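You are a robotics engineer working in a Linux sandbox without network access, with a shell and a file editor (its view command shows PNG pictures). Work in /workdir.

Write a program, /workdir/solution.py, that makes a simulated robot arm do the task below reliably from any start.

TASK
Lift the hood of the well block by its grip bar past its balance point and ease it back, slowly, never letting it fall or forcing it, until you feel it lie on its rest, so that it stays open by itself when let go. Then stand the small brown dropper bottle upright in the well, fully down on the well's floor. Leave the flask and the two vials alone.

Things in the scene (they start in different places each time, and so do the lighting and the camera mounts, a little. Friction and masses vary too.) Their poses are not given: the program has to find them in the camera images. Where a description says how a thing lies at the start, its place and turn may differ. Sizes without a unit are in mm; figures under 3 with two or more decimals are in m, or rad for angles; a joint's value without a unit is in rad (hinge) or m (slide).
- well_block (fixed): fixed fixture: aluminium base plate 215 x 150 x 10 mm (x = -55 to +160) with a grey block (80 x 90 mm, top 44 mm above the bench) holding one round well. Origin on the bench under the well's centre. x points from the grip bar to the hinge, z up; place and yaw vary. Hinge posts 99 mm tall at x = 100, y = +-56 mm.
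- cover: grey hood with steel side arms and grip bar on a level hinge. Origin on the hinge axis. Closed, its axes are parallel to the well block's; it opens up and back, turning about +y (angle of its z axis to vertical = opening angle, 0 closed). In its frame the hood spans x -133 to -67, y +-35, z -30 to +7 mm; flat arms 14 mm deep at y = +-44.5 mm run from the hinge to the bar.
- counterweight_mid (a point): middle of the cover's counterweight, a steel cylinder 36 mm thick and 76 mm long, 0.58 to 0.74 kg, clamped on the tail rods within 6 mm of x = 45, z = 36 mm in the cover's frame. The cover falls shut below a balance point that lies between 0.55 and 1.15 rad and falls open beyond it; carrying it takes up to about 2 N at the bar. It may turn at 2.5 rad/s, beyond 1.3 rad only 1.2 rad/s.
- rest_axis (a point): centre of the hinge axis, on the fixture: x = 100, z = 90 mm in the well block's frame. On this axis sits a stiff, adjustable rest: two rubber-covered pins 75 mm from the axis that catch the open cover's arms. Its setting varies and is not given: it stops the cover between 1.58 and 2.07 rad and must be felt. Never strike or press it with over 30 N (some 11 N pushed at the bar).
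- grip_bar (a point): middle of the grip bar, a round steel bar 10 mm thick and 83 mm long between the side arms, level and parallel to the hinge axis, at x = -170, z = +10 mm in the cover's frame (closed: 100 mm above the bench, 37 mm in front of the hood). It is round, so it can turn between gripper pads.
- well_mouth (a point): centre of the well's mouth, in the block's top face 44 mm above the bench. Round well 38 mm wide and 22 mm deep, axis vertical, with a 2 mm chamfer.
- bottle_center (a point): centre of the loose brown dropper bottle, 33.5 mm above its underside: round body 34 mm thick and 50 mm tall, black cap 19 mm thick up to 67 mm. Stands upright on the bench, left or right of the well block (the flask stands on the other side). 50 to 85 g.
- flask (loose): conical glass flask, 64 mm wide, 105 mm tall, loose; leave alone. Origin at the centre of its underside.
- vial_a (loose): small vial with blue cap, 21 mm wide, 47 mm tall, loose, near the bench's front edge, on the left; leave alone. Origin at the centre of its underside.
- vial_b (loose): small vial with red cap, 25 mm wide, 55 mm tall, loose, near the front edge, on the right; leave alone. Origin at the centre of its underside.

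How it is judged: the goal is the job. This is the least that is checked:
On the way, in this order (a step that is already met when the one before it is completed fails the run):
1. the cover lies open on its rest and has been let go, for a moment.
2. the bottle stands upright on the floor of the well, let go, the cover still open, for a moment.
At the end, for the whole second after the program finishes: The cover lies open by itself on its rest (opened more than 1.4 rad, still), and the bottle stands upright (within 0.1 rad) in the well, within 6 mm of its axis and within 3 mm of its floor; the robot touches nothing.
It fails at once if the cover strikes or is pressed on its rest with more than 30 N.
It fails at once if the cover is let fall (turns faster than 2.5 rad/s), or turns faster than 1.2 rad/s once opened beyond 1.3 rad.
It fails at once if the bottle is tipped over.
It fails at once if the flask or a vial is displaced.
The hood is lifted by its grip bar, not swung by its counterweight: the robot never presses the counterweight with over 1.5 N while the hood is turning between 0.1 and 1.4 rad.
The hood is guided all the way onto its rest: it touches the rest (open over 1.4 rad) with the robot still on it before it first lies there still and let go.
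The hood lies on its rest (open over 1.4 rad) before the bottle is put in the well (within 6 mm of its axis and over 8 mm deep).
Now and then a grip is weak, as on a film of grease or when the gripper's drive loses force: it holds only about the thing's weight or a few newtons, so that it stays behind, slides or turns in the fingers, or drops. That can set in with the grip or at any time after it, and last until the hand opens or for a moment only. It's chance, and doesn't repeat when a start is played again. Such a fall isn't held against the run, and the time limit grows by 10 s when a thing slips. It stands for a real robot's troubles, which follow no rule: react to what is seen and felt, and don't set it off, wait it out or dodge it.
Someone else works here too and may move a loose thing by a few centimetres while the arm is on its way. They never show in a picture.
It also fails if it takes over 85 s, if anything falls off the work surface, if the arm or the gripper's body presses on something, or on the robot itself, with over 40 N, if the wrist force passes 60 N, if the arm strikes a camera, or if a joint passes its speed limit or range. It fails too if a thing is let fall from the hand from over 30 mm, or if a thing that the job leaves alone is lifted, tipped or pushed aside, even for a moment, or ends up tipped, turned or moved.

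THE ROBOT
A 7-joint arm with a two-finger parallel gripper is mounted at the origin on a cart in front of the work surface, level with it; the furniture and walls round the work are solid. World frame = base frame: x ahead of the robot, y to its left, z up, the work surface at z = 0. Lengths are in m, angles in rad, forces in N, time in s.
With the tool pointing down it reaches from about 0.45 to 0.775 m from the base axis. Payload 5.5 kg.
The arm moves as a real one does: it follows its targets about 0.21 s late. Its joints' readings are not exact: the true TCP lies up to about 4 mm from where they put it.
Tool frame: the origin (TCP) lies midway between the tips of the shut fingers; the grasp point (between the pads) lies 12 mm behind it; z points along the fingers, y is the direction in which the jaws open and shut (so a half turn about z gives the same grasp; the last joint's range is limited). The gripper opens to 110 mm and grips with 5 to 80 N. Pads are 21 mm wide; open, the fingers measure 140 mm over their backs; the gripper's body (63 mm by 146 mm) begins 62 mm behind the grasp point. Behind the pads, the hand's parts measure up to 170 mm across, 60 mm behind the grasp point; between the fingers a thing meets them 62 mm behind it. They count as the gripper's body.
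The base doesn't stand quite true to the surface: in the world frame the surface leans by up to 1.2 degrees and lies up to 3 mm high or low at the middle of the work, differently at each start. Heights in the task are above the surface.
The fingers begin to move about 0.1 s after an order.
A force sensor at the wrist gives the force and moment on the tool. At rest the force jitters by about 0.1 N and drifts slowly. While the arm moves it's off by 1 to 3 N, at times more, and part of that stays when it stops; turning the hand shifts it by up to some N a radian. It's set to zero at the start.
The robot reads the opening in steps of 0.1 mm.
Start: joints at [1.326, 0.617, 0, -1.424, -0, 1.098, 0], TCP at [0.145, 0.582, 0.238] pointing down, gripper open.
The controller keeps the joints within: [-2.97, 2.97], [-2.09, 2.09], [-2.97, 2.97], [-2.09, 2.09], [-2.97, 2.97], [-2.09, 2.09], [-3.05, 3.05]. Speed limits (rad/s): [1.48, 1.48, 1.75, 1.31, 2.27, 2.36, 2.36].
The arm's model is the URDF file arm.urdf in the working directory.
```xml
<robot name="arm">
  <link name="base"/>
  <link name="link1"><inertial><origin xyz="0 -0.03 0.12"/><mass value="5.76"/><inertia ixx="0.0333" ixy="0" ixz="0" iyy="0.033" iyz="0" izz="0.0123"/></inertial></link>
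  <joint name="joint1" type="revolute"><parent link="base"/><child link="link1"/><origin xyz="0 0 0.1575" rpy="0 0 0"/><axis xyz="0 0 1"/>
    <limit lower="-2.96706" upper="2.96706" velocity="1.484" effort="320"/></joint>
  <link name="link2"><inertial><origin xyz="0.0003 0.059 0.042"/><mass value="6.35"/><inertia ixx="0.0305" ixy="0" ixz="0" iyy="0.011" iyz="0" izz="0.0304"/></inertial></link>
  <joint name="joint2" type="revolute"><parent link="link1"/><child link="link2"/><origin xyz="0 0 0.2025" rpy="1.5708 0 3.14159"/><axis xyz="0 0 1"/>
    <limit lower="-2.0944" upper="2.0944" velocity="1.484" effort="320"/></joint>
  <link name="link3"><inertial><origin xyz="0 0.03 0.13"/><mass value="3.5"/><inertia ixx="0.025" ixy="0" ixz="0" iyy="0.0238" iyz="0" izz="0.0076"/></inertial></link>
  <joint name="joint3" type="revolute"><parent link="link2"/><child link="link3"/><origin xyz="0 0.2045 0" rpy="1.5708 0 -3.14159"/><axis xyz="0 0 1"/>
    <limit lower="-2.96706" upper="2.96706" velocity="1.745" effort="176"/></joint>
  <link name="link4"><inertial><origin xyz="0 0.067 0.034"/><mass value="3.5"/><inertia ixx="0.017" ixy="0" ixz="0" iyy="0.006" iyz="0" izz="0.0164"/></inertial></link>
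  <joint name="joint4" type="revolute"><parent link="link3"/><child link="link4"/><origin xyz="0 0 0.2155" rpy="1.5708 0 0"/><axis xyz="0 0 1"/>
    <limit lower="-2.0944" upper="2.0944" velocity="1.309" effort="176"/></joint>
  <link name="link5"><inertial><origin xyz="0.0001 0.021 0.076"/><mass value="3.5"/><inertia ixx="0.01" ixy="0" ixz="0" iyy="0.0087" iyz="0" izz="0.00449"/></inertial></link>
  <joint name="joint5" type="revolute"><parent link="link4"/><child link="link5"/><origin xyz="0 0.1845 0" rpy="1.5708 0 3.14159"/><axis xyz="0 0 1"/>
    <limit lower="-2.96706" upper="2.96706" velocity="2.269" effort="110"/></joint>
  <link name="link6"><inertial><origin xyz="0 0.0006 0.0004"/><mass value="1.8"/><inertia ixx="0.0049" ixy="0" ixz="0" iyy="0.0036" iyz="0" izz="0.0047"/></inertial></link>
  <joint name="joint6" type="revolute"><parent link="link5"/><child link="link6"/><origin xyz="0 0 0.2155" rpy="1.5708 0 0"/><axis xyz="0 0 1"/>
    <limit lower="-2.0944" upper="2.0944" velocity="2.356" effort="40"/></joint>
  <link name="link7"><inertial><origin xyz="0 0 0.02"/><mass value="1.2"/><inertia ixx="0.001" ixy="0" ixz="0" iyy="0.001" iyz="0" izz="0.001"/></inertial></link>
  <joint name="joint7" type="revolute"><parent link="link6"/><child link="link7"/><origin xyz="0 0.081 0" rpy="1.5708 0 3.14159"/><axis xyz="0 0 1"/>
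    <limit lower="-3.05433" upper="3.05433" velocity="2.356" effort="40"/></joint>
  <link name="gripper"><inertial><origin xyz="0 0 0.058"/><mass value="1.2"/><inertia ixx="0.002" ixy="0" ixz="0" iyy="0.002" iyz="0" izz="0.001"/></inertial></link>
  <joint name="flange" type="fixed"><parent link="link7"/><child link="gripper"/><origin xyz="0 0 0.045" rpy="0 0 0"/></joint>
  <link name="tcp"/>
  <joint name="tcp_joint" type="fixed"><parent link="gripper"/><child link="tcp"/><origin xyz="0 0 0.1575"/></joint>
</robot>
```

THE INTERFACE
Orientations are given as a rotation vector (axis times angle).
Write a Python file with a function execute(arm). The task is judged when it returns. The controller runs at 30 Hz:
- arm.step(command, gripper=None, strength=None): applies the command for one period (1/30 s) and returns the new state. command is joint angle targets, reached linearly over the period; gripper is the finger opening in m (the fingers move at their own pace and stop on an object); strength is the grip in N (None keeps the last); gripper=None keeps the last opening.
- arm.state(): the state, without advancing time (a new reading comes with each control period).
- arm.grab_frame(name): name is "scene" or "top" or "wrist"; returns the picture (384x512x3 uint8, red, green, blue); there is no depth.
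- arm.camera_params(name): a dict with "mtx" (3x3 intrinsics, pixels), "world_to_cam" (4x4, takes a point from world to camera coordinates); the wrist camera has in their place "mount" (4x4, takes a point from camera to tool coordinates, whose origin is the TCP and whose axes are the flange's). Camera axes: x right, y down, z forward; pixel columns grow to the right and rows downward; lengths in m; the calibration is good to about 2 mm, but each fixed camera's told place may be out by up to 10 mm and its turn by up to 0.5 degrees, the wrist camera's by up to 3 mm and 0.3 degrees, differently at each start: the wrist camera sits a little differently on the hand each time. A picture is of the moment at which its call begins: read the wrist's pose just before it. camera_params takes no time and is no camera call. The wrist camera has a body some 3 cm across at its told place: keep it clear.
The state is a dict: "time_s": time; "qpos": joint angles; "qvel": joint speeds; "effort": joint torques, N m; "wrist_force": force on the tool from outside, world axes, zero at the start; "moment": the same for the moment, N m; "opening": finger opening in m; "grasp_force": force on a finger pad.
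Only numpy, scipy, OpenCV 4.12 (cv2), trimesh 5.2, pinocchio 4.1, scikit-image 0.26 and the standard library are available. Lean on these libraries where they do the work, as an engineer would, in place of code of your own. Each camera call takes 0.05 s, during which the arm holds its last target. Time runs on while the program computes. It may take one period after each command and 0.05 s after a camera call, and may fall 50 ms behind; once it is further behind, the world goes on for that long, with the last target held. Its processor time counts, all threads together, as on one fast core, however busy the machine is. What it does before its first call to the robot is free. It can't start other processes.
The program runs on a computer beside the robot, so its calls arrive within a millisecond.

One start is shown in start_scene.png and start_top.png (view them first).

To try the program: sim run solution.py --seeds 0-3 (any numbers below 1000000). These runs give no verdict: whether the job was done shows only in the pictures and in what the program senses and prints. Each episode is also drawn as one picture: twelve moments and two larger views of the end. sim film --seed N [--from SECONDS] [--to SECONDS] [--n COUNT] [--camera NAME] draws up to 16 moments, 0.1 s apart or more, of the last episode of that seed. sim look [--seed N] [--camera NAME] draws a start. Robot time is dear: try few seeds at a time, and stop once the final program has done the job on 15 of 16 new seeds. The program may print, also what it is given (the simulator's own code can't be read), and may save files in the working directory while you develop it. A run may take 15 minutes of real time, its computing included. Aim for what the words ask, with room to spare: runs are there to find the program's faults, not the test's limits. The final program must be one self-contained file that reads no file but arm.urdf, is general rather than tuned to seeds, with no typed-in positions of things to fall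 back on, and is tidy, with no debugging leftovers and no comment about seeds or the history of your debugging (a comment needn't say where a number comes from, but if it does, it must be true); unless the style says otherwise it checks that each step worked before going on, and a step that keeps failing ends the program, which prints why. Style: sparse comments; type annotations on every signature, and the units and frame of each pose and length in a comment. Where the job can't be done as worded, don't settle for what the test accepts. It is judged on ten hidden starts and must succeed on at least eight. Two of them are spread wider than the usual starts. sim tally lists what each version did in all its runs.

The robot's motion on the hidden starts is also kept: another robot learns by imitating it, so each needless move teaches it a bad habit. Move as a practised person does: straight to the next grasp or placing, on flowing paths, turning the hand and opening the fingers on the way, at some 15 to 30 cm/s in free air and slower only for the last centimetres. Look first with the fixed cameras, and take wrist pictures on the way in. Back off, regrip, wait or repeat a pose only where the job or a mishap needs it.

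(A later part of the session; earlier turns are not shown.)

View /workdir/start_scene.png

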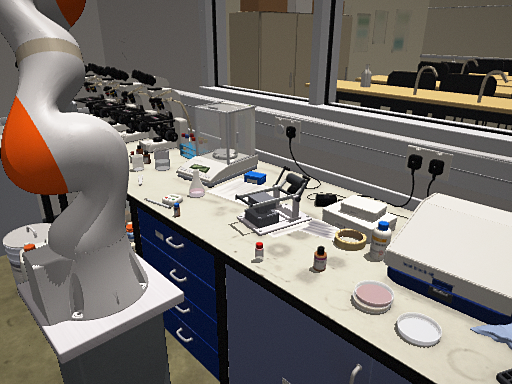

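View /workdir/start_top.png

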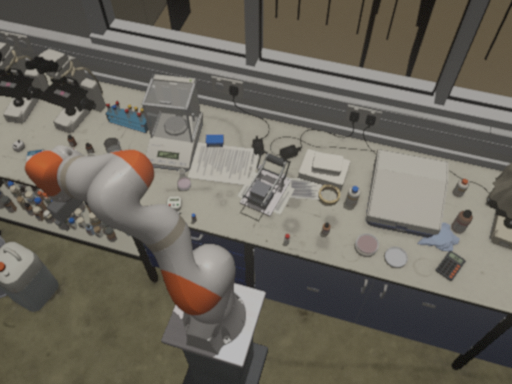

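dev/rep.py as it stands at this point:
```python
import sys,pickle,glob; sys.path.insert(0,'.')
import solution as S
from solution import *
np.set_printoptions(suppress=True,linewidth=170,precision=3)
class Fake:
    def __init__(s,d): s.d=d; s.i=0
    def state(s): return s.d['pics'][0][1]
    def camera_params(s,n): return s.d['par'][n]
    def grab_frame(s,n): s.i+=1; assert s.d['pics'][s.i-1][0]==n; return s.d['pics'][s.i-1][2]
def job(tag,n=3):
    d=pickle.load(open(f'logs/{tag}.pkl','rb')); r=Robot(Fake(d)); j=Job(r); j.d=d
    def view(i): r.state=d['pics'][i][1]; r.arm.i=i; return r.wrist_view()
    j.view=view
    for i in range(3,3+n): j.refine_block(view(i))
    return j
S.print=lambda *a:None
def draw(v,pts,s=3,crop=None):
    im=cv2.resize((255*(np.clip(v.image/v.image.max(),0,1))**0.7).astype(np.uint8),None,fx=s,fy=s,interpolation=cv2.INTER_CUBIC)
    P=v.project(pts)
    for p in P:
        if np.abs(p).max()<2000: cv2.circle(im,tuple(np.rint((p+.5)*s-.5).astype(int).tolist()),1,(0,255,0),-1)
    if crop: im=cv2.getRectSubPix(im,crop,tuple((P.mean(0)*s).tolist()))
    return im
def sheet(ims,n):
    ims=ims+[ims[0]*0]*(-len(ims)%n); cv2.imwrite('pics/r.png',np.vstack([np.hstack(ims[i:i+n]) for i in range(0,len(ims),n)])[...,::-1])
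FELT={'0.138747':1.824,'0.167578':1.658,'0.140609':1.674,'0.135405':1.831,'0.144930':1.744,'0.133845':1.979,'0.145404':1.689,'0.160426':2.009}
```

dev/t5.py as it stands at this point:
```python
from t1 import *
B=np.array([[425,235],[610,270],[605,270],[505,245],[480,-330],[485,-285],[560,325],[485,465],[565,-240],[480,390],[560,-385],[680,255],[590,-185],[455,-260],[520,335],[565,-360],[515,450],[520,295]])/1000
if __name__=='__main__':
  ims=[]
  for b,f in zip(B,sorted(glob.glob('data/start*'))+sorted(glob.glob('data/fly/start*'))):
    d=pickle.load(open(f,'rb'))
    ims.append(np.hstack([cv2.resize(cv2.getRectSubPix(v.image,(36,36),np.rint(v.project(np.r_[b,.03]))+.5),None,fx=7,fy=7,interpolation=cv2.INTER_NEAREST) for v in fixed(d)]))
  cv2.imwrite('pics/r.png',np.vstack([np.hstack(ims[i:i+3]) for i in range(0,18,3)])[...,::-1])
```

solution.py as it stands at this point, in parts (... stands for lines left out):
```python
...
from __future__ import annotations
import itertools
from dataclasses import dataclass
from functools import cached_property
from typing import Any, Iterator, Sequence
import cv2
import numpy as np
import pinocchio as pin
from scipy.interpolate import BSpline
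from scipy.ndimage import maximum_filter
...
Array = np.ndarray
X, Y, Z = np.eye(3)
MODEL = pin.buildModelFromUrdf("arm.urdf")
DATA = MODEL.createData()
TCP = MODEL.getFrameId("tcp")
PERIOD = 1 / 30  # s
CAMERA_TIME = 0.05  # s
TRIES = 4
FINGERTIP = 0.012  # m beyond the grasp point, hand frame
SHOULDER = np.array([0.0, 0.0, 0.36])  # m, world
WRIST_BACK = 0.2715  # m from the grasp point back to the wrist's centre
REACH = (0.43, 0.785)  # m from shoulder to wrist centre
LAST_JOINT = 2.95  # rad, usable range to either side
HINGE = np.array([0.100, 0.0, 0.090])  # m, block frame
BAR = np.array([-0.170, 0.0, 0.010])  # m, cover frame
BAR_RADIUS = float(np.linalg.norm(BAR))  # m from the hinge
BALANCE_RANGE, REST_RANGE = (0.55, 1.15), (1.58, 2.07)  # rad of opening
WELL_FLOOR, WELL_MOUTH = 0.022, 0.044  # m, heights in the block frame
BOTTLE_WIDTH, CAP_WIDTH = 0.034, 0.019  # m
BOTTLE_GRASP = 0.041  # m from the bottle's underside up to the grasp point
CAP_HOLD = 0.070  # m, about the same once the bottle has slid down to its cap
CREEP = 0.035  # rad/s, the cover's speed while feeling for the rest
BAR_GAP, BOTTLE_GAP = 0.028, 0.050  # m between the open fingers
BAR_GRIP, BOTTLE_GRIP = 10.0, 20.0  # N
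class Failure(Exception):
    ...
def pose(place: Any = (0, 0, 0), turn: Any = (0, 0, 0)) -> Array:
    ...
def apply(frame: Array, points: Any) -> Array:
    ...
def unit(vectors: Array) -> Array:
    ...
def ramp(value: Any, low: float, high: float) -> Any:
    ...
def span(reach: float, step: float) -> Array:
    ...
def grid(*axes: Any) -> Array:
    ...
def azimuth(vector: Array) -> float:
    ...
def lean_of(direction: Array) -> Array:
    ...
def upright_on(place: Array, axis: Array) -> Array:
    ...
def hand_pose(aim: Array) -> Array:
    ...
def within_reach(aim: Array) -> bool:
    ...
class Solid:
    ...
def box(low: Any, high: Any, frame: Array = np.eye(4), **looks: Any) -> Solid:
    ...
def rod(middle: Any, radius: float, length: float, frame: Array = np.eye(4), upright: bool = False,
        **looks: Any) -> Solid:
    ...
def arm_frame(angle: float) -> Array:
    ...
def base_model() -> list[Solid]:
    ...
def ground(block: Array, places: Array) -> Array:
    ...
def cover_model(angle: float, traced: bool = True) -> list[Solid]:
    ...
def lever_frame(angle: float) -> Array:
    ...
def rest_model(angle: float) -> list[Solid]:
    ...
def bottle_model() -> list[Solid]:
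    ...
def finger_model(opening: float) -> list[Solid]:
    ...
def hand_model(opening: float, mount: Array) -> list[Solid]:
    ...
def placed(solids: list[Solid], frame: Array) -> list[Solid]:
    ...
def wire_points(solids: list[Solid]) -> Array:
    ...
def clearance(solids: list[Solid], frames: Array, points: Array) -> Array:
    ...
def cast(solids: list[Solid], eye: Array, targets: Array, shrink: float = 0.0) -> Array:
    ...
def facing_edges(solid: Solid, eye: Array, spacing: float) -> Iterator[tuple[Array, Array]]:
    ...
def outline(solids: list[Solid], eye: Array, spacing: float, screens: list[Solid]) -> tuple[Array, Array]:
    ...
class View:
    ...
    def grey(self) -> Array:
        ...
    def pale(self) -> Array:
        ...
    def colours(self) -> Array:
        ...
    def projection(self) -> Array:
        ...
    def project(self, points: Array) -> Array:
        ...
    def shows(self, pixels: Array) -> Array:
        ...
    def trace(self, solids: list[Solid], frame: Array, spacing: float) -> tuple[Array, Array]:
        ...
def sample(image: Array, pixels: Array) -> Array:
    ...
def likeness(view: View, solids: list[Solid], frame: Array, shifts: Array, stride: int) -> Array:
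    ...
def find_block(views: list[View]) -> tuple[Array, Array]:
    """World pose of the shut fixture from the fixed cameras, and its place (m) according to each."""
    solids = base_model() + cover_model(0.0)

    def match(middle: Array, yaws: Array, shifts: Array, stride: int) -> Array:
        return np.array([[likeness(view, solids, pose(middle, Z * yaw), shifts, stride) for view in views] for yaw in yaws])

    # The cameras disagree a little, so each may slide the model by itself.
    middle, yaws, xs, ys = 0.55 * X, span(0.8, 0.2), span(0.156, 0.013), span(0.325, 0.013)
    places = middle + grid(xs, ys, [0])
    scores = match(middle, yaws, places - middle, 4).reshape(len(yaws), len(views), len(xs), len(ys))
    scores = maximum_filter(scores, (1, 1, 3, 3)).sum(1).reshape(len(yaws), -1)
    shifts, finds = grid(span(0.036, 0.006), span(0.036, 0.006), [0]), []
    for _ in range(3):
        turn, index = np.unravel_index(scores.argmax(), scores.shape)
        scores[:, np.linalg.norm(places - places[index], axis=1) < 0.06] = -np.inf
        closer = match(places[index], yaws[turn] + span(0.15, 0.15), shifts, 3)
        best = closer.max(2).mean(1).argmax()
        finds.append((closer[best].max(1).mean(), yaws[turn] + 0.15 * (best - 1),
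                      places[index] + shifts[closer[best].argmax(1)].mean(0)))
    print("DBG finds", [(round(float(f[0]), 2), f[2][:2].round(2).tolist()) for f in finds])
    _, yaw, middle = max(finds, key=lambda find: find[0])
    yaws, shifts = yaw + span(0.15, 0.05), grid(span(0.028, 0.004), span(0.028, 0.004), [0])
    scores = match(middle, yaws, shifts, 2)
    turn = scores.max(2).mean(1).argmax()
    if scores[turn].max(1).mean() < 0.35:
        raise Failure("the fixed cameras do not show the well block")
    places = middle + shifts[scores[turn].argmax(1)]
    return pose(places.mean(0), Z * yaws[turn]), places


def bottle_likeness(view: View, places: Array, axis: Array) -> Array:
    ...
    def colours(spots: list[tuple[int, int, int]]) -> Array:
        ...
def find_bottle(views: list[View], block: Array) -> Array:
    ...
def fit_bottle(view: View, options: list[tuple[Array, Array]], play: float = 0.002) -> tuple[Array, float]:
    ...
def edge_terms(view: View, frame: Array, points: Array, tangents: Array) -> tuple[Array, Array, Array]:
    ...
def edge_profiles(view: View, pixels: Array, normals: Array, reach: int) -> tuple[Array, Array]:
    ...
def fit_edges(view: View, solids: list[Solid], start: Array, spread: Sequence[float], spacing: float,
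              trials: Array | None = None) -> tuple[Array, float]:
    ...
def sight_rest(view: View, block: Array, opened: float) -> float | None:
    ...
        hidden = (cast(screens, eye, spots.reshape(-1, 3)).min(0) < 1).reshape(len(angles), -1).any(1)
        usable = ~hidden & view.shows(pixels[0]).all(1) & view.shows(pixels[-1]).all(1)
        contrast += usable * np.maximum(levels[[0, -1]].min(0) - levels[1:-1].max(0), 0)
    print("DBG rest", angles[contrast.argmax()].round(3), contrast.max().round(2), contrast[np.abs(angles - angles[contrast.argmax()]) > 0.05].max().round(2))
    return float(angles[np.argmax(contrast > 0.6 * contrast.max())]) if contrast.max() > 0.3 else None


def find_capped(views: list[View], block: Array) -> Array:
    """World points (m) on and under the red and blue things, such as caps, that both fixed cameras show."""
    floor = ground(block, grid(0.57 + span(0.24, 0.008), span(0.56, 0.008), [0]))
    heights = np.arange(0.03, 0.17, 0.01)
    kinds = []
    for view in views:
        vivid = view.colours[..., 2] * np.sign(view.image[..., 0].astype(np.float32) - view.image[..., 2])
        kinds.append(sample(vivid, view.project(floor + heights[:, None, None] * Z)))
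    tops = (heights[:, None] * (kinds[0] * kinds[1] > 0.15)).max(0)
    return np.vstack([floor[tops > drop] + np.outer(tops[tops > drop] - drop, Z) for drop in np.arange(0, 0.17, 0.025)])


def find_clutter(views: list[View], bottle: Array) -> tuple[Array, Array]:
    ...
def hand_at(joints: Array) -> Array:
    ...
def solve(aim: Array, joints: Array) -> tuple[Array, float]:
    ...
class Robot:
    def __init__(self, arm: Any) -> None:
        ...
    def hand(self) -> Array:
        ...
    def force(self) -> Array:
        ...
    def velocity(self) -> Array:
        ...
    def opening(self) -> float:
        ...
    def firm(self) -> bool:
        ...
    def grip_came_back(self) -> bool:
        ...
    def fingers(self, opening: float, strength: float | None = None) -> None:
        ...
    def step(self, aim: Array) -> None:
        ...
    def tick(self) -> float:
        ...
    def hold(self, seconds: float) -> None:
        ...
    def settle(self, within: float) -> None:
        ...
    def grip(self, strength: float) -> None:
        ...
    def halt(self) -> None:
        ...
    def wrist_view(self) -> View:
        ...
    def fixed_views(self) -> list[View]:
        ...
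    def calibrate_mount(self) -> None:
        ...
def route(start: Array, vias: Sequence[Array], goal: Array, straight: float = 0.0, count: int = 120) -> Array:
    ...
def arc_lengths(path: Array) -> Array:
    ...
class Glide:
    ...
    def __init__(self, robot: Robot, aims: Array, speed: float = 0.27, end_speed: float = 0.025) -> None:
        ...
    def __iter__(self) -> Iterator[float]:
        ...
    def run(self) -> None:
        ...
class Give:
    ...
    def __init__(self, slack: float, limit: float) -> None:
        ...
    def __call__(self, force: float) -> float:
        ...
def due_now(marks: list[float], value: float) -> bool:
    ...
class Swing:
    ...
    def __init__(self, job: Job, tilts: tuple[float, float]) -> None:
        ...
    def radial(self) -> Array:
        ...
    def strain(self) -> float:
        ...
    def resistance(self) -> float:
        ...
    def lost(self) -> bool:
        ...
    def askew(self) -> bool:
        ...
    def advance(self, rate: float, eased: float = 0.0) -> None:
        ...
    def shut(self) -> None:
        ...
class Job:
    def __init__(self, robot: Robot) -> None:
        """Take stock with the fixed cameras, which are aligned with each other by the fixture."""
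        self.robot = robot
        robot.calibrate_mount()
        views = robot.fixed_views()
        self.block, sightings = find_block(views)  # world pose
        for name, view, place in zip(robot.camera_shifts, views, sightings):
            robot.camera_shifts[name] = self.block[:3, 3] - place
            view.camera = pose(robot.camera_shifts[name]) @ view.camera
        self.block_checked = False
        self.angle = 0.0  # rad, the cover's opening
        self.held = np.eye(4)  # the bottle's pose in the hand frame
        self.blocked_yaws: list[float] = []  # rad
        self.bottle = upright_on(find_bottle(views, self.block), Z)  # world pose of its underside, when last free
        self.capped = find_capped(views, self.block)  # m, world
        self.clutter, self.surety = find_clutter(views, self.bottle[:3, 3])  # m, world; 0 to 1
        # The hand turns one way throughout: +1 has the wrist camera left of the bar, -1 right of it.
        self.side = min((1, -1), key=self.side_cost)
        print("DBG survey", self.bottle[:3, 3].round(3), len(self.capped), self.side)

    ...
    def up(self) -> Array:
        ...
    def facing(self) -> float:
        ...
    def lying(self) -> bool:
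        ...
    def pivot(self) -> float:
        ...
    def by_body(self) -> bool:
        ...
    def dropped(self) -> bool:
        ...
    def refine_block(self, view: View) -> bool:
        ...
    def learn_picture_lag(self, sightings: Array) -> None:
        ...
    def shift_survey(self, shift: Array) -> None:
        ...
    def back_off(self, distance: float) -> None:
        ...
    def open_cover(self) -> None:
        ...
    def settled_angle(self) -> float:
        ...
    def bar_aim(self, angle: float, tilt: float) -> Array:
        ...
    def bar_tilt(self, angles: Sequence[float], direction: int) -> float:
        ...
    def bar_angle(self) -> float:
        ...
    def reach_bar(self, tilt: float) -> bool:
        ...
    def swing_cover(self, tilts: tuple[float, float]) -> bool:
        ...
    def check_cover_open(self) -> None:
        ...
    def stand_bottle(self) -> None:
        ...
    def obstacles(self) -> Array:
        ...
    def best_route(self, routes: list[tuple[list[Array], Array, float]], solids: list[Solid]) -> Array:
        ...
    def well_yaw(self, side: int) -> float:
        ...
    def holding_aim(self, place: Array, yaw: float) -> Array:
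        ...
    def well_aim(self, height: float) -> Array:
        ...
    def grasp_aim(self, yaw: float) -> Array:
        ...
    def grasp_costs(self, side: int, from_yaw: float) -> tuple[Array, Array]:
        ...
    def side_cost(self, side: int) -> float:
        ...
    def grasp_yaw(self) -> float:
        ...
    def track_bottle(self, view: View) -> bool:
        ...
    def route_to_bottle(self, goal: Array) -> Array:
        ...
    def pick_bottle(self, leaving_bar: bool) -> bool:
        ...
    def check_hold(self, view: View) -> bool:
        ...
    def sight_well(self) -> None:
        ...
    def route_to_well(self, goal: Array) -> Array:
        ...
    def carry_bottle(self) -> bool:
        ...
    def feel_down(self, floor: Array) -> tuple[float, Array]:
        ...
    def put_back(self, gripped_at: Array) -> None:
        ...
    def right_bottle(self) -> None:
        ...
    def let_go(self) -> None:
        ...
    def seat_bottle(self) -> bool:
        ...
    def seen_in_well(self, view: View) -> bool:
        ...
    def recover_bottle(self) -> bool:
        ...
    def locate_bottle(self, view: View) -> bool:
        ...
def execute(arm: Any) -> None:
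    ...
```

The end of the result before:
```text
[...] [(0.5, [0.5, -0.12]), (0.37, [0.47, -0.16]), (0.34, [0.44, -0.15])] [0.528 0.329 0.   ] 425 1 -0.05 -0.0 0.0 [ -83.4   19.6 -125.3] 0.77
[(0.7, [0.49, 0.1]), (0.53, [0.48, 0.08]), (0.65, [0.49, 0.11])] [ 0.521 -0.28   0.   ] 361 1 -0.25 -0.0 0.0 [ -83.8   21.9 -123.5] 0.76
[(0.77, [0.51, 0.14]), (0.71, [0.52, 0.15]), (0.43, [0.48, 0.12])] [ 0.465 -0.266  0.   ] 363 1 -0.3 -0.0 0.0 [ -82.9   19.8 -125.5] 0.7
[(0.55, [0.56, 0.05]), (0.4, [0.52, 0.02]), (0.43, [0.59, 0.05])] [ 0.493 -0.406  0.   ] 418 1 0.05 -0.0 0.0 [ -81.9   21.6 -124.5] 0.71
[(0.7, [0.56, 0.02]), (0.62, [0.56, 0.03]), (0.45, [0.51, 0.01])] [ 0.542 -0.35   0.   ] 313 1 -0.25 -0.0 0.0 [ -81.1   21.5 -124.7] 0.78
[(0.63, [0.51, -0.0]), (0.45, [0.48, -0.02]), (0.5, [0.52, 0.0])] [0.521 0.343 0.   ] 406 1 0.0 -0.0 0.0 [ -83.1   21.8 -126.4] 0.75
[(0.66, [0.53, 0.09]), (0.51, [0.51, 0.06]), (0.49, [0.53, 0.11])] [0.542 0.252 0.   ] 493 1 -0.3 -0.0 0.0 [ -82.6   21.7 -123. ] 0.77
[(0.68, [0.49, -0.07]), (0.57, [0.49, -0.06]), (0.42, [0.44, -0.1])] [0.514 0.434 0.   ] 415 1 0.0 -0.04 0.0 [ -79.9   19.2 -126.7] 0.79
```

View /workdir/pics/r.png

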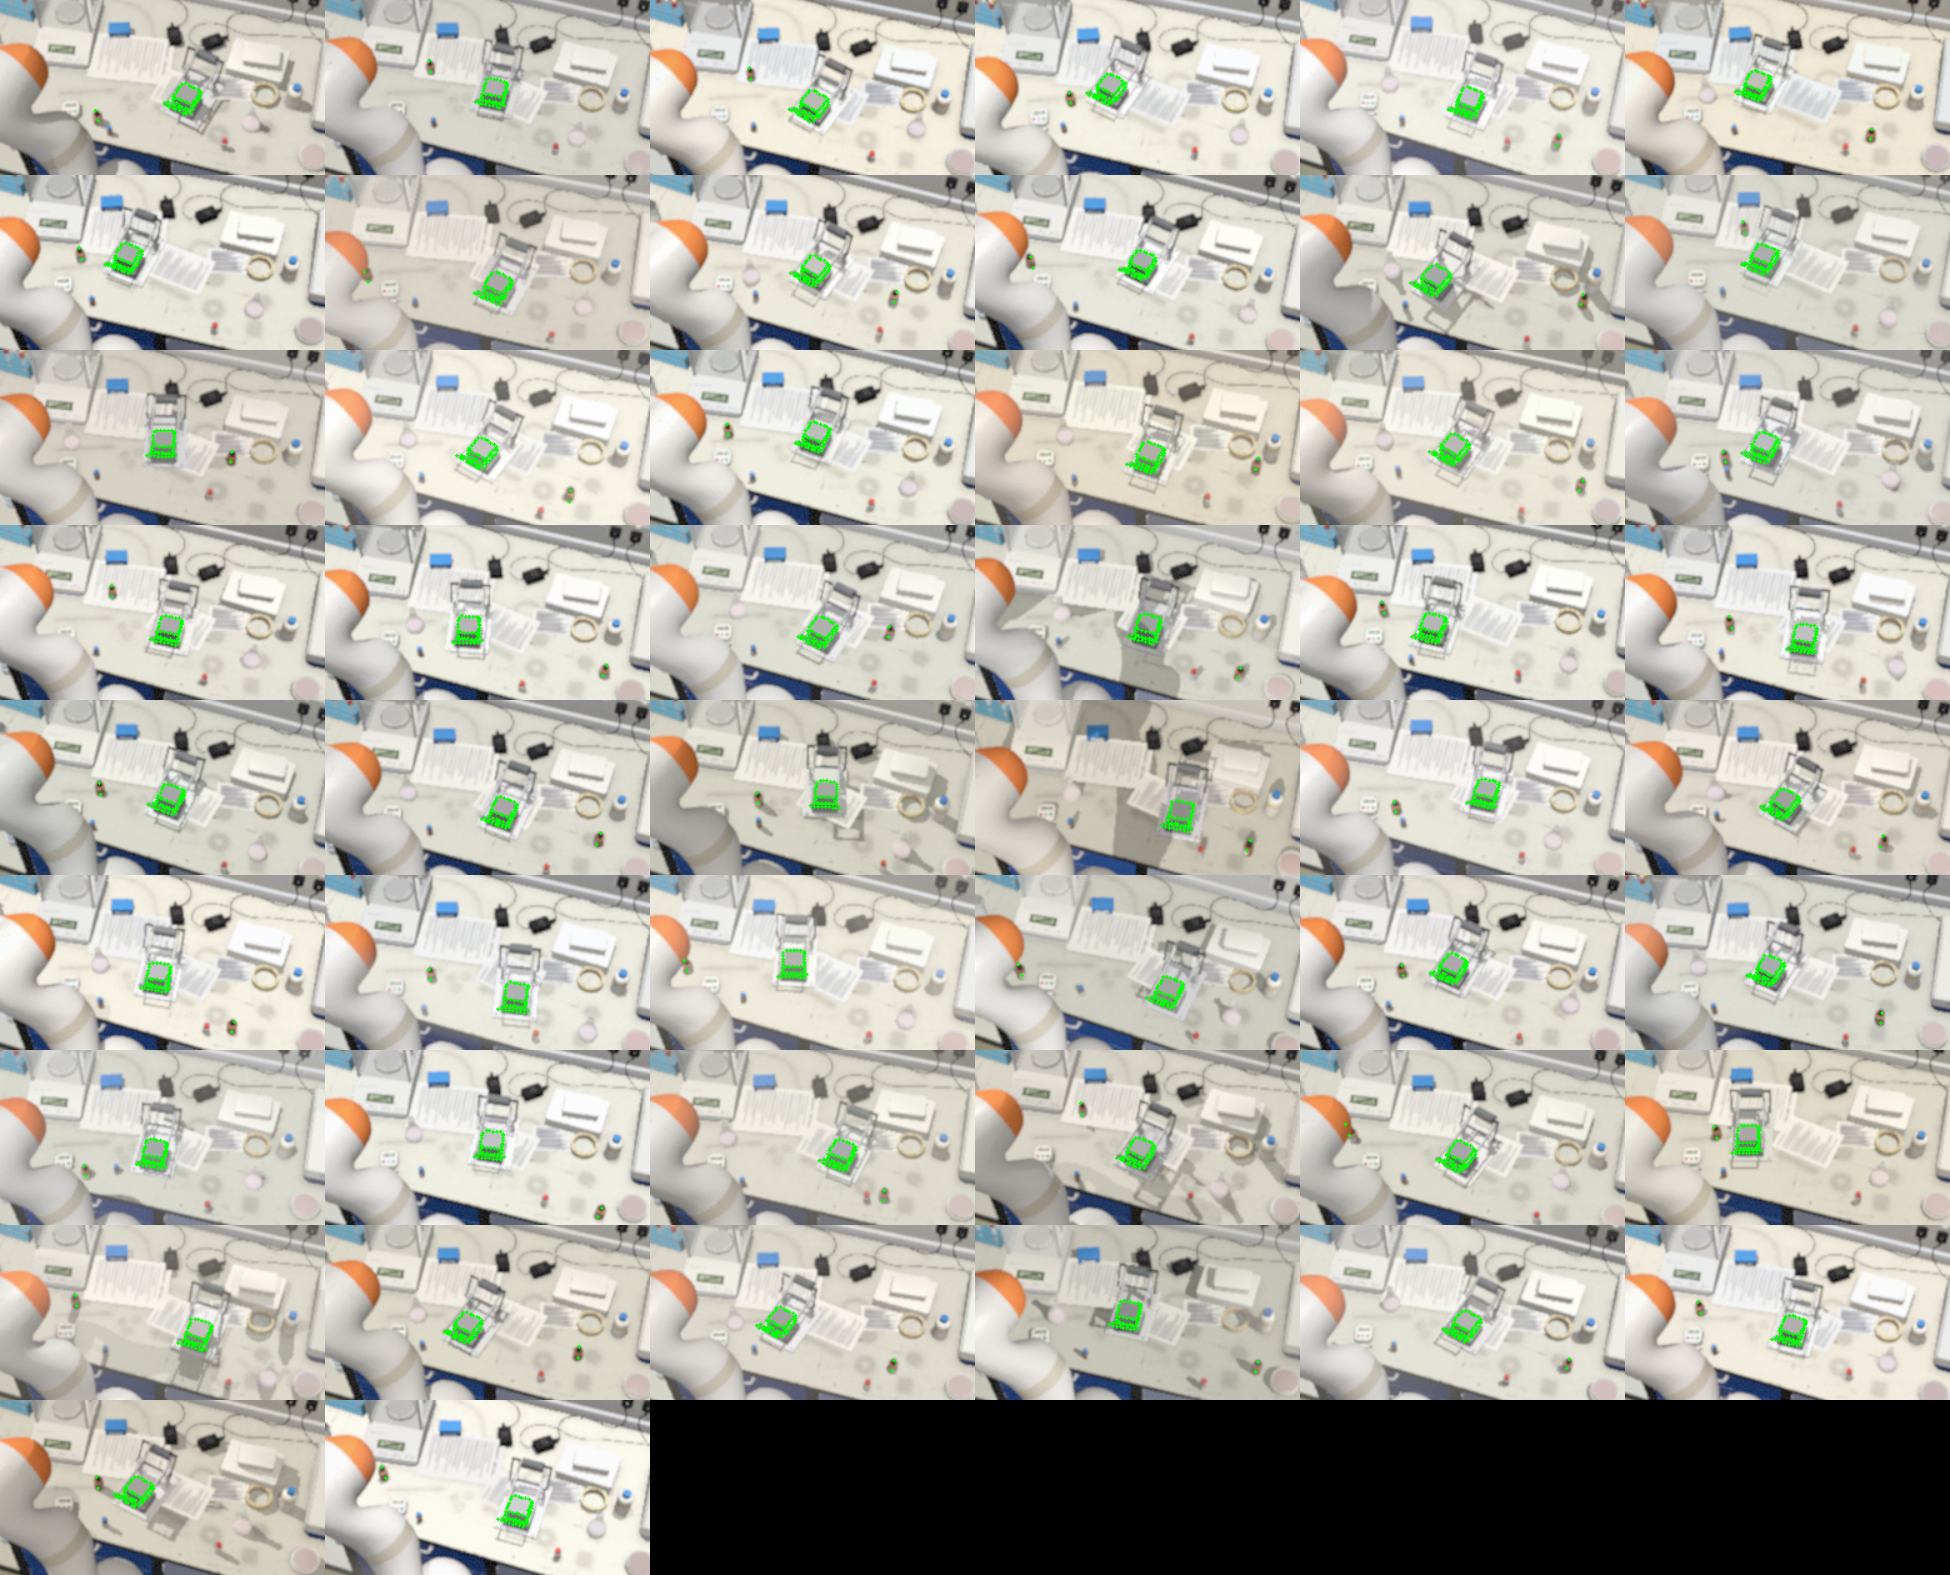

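```bash
cd /workdir; python - <<'E'
s=open('solution.py').read()
def R(a,b):
    global s
    assert s.count(a)==1,a; s=s.replace(a,b)
R("    for _ in range(3):\n        turn, index","    for _ in range(2):\n        turn, index")
R("places[index], axis=1) < 0.06]","places[index], axis=1) < 0.1]")
open('solution.py','w').write(s)
E
cat > dev/t12.py <<'E'
from rep import *
Ds=[]
for f in sorted(glob.glob('data/start*'))+sorted(glob.glob('data/fly/start*')):
    d=pickle.load(open(f,'rb')); Ds.append(dict(pics=[(n,d['state'],d[n]) for n in('wrist','top','scene')],par={n:d[n+'_p'] for n in('wrist','top','scene')}))
for D in Ds:
    j=Job(Robot(Fake(D))); c=j.capped; b=j.bottle[:3,3]; o=[]
    for lo,hi in(((.3,.08),(.48,.32)),((.3,-.32),(.48,-.08)),((.58,-.44),(.72,-.34))):
        p=c[((c[:,:2]>lo)&(c[:,:2]<hi)).all(1)]; o.append((len(p),int(p[:,2].max()*1000),int(np.linalg.norm(p[:,:2].mean(0)-b[:2])*1000)) if len(p) else None)
    print('%.6f'%abs(D['par']['top']['world_to_cam'][0,3]),b[:2],*o,'near',int(np.linalg.norm(c[:,:2]-b[:2],axis=1).min()*1000))
E
OMP_NUM_THREADS=1 python dev/t12.py
```

```text
0.129730 [0.416 0.238] (14, 60, 70) (7, 60, 446) (98, 120, 684) near 54
0.146587 [0.612 0.273] (14, 50, 228) (5, 60, 550) (85, 120, 680) near 126
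0.138747 [0.605 0.28 ] (12, 50, 218) (4, 50, 540) (82, 120, 689) near 133
0.139837 [0.507 0.252] (12, 50, 113) (7, 60, 468) (83, 120, 669) near 105
0.167578 [ 0.486 -0.322] (12, 60, 528) None (81, 120, 205) near 181
0.135405 [ 0.493 -0.28 ] (10, 50, 459) (5, 60, 107) (91, 120, 214) near 103
0.140609 [0.556 0.322] (15, 60, 197) (6, 50, 548) (77, 110, 729) near 178
0.133845 [0.458 0.441] (10, 60, 214) None (88, 120, 861) near 200
0.144930 [ 0.563 -0.238] (14, 60, 477) (5, 60, 150) (97, 120, 193) near 145
0.160426 [0.479 0.392] (10, 50, 234) (5, 60, 623) (99, 130, 813) near 224
0.145404 [ 0.563 -0.385] (18, 50, 590) (9, 70, 256) (94, 130, 68) near 45
0.136723 [0.682 0.259] (12, 50, 272) None (85, 120, 658) near 80
0.123992 [ 0.598 -0.182] (8, 50, 461) (7, 60, 170) (98, 130, 211) near 166
0.134040 [ 0.451 -0.273] (14, 60, 495) None (80, 110, 244) near 222
0.148420 [0.528 0.35 ] (12, 50, 214) (8, 60, 578) (90, 120, 766) near 200
0.121860 [ 0.577 -0.357] (13, 60, 605) None (86, 120, 82) near 59
0.166594 [ 0.528 -0.413] (11, 60, 615) None (83, 120, 138) near 114
0.118761 [0.465 0.266] (15, 60, 58) None (91, 110, 693) near 42
0.160253 [0.633 0.238] (10, 50, 251) (6, 60, 484) (94, 130, 637) near 105
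0.140419 [ 0.5   -0.399] (12, 50, 623) (3, 60, 282) (91, 120, 145) near 107
0.131364 [ 0.57  -0.217] (18, 60, 458) (8, 70, 217) (91, 120, 197) near 186
0.179060 [ 0.465 -0.371] (12, 60, 611) (10, 60, 150) (97, 120, 192) near 140
0.104194 [0.549 0.357] (8, 50, 234) (3, 60, 545) (69, 120, 759) near 219
0.152973 [0.507 0.224] (16, 50, 118) (8, 60, 505) (103, 120, 652) near 105
0.159671 [0.514 0.259] (10, 50, 145) (10, 60, 517) (103, 120, 683) near 137
0.165868 [ 0.535 -0.364] (14, 50, 564) (5, 60, 220) (100, 130, 133) near 108
0.162442 [0.493 0.203] (16, 50, 92) (9, 60, 491) (103, 130, 627) near 79
0.148808 [ 0.486 -0.357] (12, 50, 593) (9, 60, 158) (119, 130, 185) near 153
0.155985 [0.444 0.252] (14, 50, 60) None (73, 120, 684) near 49
0.119737 [ 0.486 -0.301] (12, 50, 568) (3, 60, 108) (101, 140, 190) near 108
0.156714 [ 0.423 -0.238] (10, 50, 450) (8, 50, 86) (97, 120, 287) near 83
0.152470 [0.5   0.217] (8, 50, 137) None (96, 130, 645) near 131
0.170062 [0.458 0.441] (12, 50, 240) None (78, 120, 862) near 214
0.155716 [0.416 0.434] (17, 60, 231) (11, 60, 656) (87, 120, 872) near 218
0.162858 [0.486 0.217] (10, 50, 138) (5, 60, 473) (89, 120, 644) near 132
0.133174 [ 0.465 -0.322] (15, 60, 561) (9, 60, 142) (86, 120, 210) near 136
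0.157679 [0.395 0.238] (10, 50, 107) None (89, 120, 698) near 101
0.165262 [ 0.409 -0.413] (13, 60, 604) (6, 70, 177) (93, 130, 244) near 167
0.138255 [ 0.423 -0.252] (12, 50, 473) None (96, 120, 277) near 256
0.140084 [0.647 0.287] (11, 60, 284) (5, 60, 525) (103, 120, 677) near 113
0.141462 [0.528 0.462] (19, 60, 290) (4, 50, 732) (80, 110, 877) near 171
0.122940 [0.528 0.287] (13, 60, 170) (5, 60, 539) (86, 120, 691) near 158
```

```bash
cd /workdir; python - <<'E'
s=open('solution.py').read()
def R(a,b):
    global s
    assert s.count(a)==1,a; s=s.replace(a,b)
def B(a,b,new):
    global s
    i=s.index(a); j=s.index(b,i); s=s[:i]+new+s[j:]
B("def find_capped","    return np.vstack([floor[tops",'''def find_capped(views: list[View], block: Array, bottle: Array) -> Array:
    """World points (m) on and under red and blue things, such as caps, away from the bottle's place (m)."""
    floor = ground(block, grid(0.57 + span(0.24, 0.008), span(0.56, 0.008), [0]))
    floor = floor[np.linalg.norm(floor - bottle, axis=1) > 0.025]
    heights = np.arange(0.03, 0.17, 0.01)
    tints, vivids = [], []
    for view in views:
        pixels, vivid = view.project(floor + heights[:, None, None] * Z), view.colours[..., 2]
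        red, green, blue = cv2.split(view.image.astype(np.float32))
        tints.append(sample(np.where(red > blue, ramp(red / (green + 5), 1.3, 1.8), -vivid), pixels))
        vivids.append(sample(vivid, pixels))
    tops = (heights[:, None] * (tints[0] * tints[1] * np.maximum(*vivids) > 0.15)).max(0)
''')
R("find_capped(views, self.block)","find_capped(views, self.block, self.bottle[:3, 3])")
open('solution.py','w').write(s)
E
OMP_NUM_THREADS=1 python dev/t12.py
```

```text
0.129730 [0.416 0.238] (14, 60, 70) (22, 60, 447) (94, 120, 684) near 54
0.146587 [0.612 0.273] (14, 50, 228) (14, 60, 547) (85, 120, 680) near 126
0.138747 [0.605 0.28 ] (12, 50, 218) (13, 60, 540) (82, 120, 689) near 136
0.139837 [0.507 0.252] (12, 50, 113) (12, 60, 467) (79, 120, 669) near 105
0.167578 [ 0.486 -0.322] (12, 60, 528) (10, 60, 171) (81, 120, 205) near 168
0.135405 [ 0.493 -0.28 ] (10, 50, 459) (13, 60, 105) (87, 120, 214) near 98
0.140609 [0.556 0.322] (15, 60, 197) (12, 50, 547) (72, 110, 729) near 178
0.133845 [0.458 0.441] (10, 60, 214) (11, 60, 681) (83, 110, 861) near 200
0.144930 [ 0.563 -0.238] (11, 60, 477) (16, 60, 149) (97, 120, 193) near 137
0.160426 [0.479 0.392] (10, 40, 234) (14, 60, 621) (99, 130, 813) near 224
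0.145404 [ 0.563 -0.385] (18, 50, 590) (22, 70, 254) (94, 130, 68) near 45
0.136723 [0.682 0.259] (12, 50, 272) (17, 60, 570) (85, 120, 658) near 80
0.123992 [ 0.598 -0.182] (8, 50, 461) (14, 60, 172) (92, 120, 211) near 160
0.134040 [ 0.451 -0.273] (14, 60, 495) (13, 60, 115) (77, 110, 243) near 109
0.148420 [0.528 0.35 ] (12, 50, 214) (17, 60, 577) (90, 120, 766) near 200
0.121860 [ 0.577 -0.357] (12, 60, 606) (16, 60, 214) (86, 120, 82) near 59
0.166594 [ 0.528 -0.413] (9, 60, 615) (17, 70, 228) (83, 120, 138) near 114
0.118761 [0.465 0.266] (15, 60, 58) (10, 50, 435) (91, 110, 693) near 42
0.160253 [0.633 0.238] (10, 50, 251) (12, 60, 479) (94, 130, 637) near 105
0.140419 [ 0.5   -0.399] (12, 50, 623) (13, 60, 280) (91, 120, 145) near 115
0.131364 [ 0.57  -0.217] (16, 60, 457) (18, 70, 215) (86, 120, 196) near 186
0.179060 [ 0.465 -0.371] (12, 60, 611) (21, 60, 150) (97, 120, 192) near 144
0.104194 [0.549 0.357] (8, 50, 234) (10, 60, 545) (69, 120, 759) near 219
0.152973 [0.507 0.224] (14, 50, 119) (18, 70, 506) (102, 120, 652) near 105
0.159671 [0.514 0.259] (10, 50, 145) (15, 60, 519) (101, 120, 683) near 137
0.165868 [ 0.535 -0.364] (12, 50, 564) (16, 60, 222) (94, 120, 135) near 112
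0.162442 [0.493 0.203] (16, 50, 92) (14, 60, 494) (100, 130, 627) near 79
0.148808 [ 0.486 -0.357] (12, 50, 593) (21, 60, 160) (115, 130, 185) near 153
0.155985 [0.444 0.252] (14, 50, 60) (9, 60, 467) (73, 120, 684) near 49
0.119737 [ 0.486 -0.301] (12, 50, 568) (14, 70, 109) (101, 140, 190) near 104
0.156714 [ 0.423 -0.238] (10, 50, 450) (11, 60, 88) (94, 120, 287) near 83
0.152470 [0.5   0.217] (8, 50, 137) (11, 60, 423) (96, 130, 645) near 131
0.170062 [0.458 0.441] (10, 50, 239) (19, 60, 675) (78, 120, 862) near 225
0.155716 [0.416 0.434] (17, 60, 231) (17, 60, 658) (87, 120, 872) near 218
0.162858 [0.486 0.217] (10, 50, 138) (12, 60, 472) (88, 120, 644) near 132
0.133174 [ 0.465 -0.322] (15, 60, 561) (13, 60, 141) (86, 120, 210) near 136
0.157679 [0.395 0.238] (10, 50, 107) (12, 60, 436) (89, 120, 698) near 101
0.165262 [ 0.409 -0.413] (11, 60, 602) (19, 70, 178) (93, 130, 244) near 167
0.138255 [ 0.423 -0.252] (10, 50, 473) (13, 60, 58) (95, 120, 277) near 53
0.140084 [0.647 0.287] (11, 60, 284) (16, 60, 524) (98, 110, 677) near 115
0.141462 [0.528 0.462] (19, 60, 290) (8, 50, 729) (80, 110, 877) near 171
0.122940 [0.528 0.287] (13, 60, 170) (14, 70, 544) (76, 120, 691) near 158
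```

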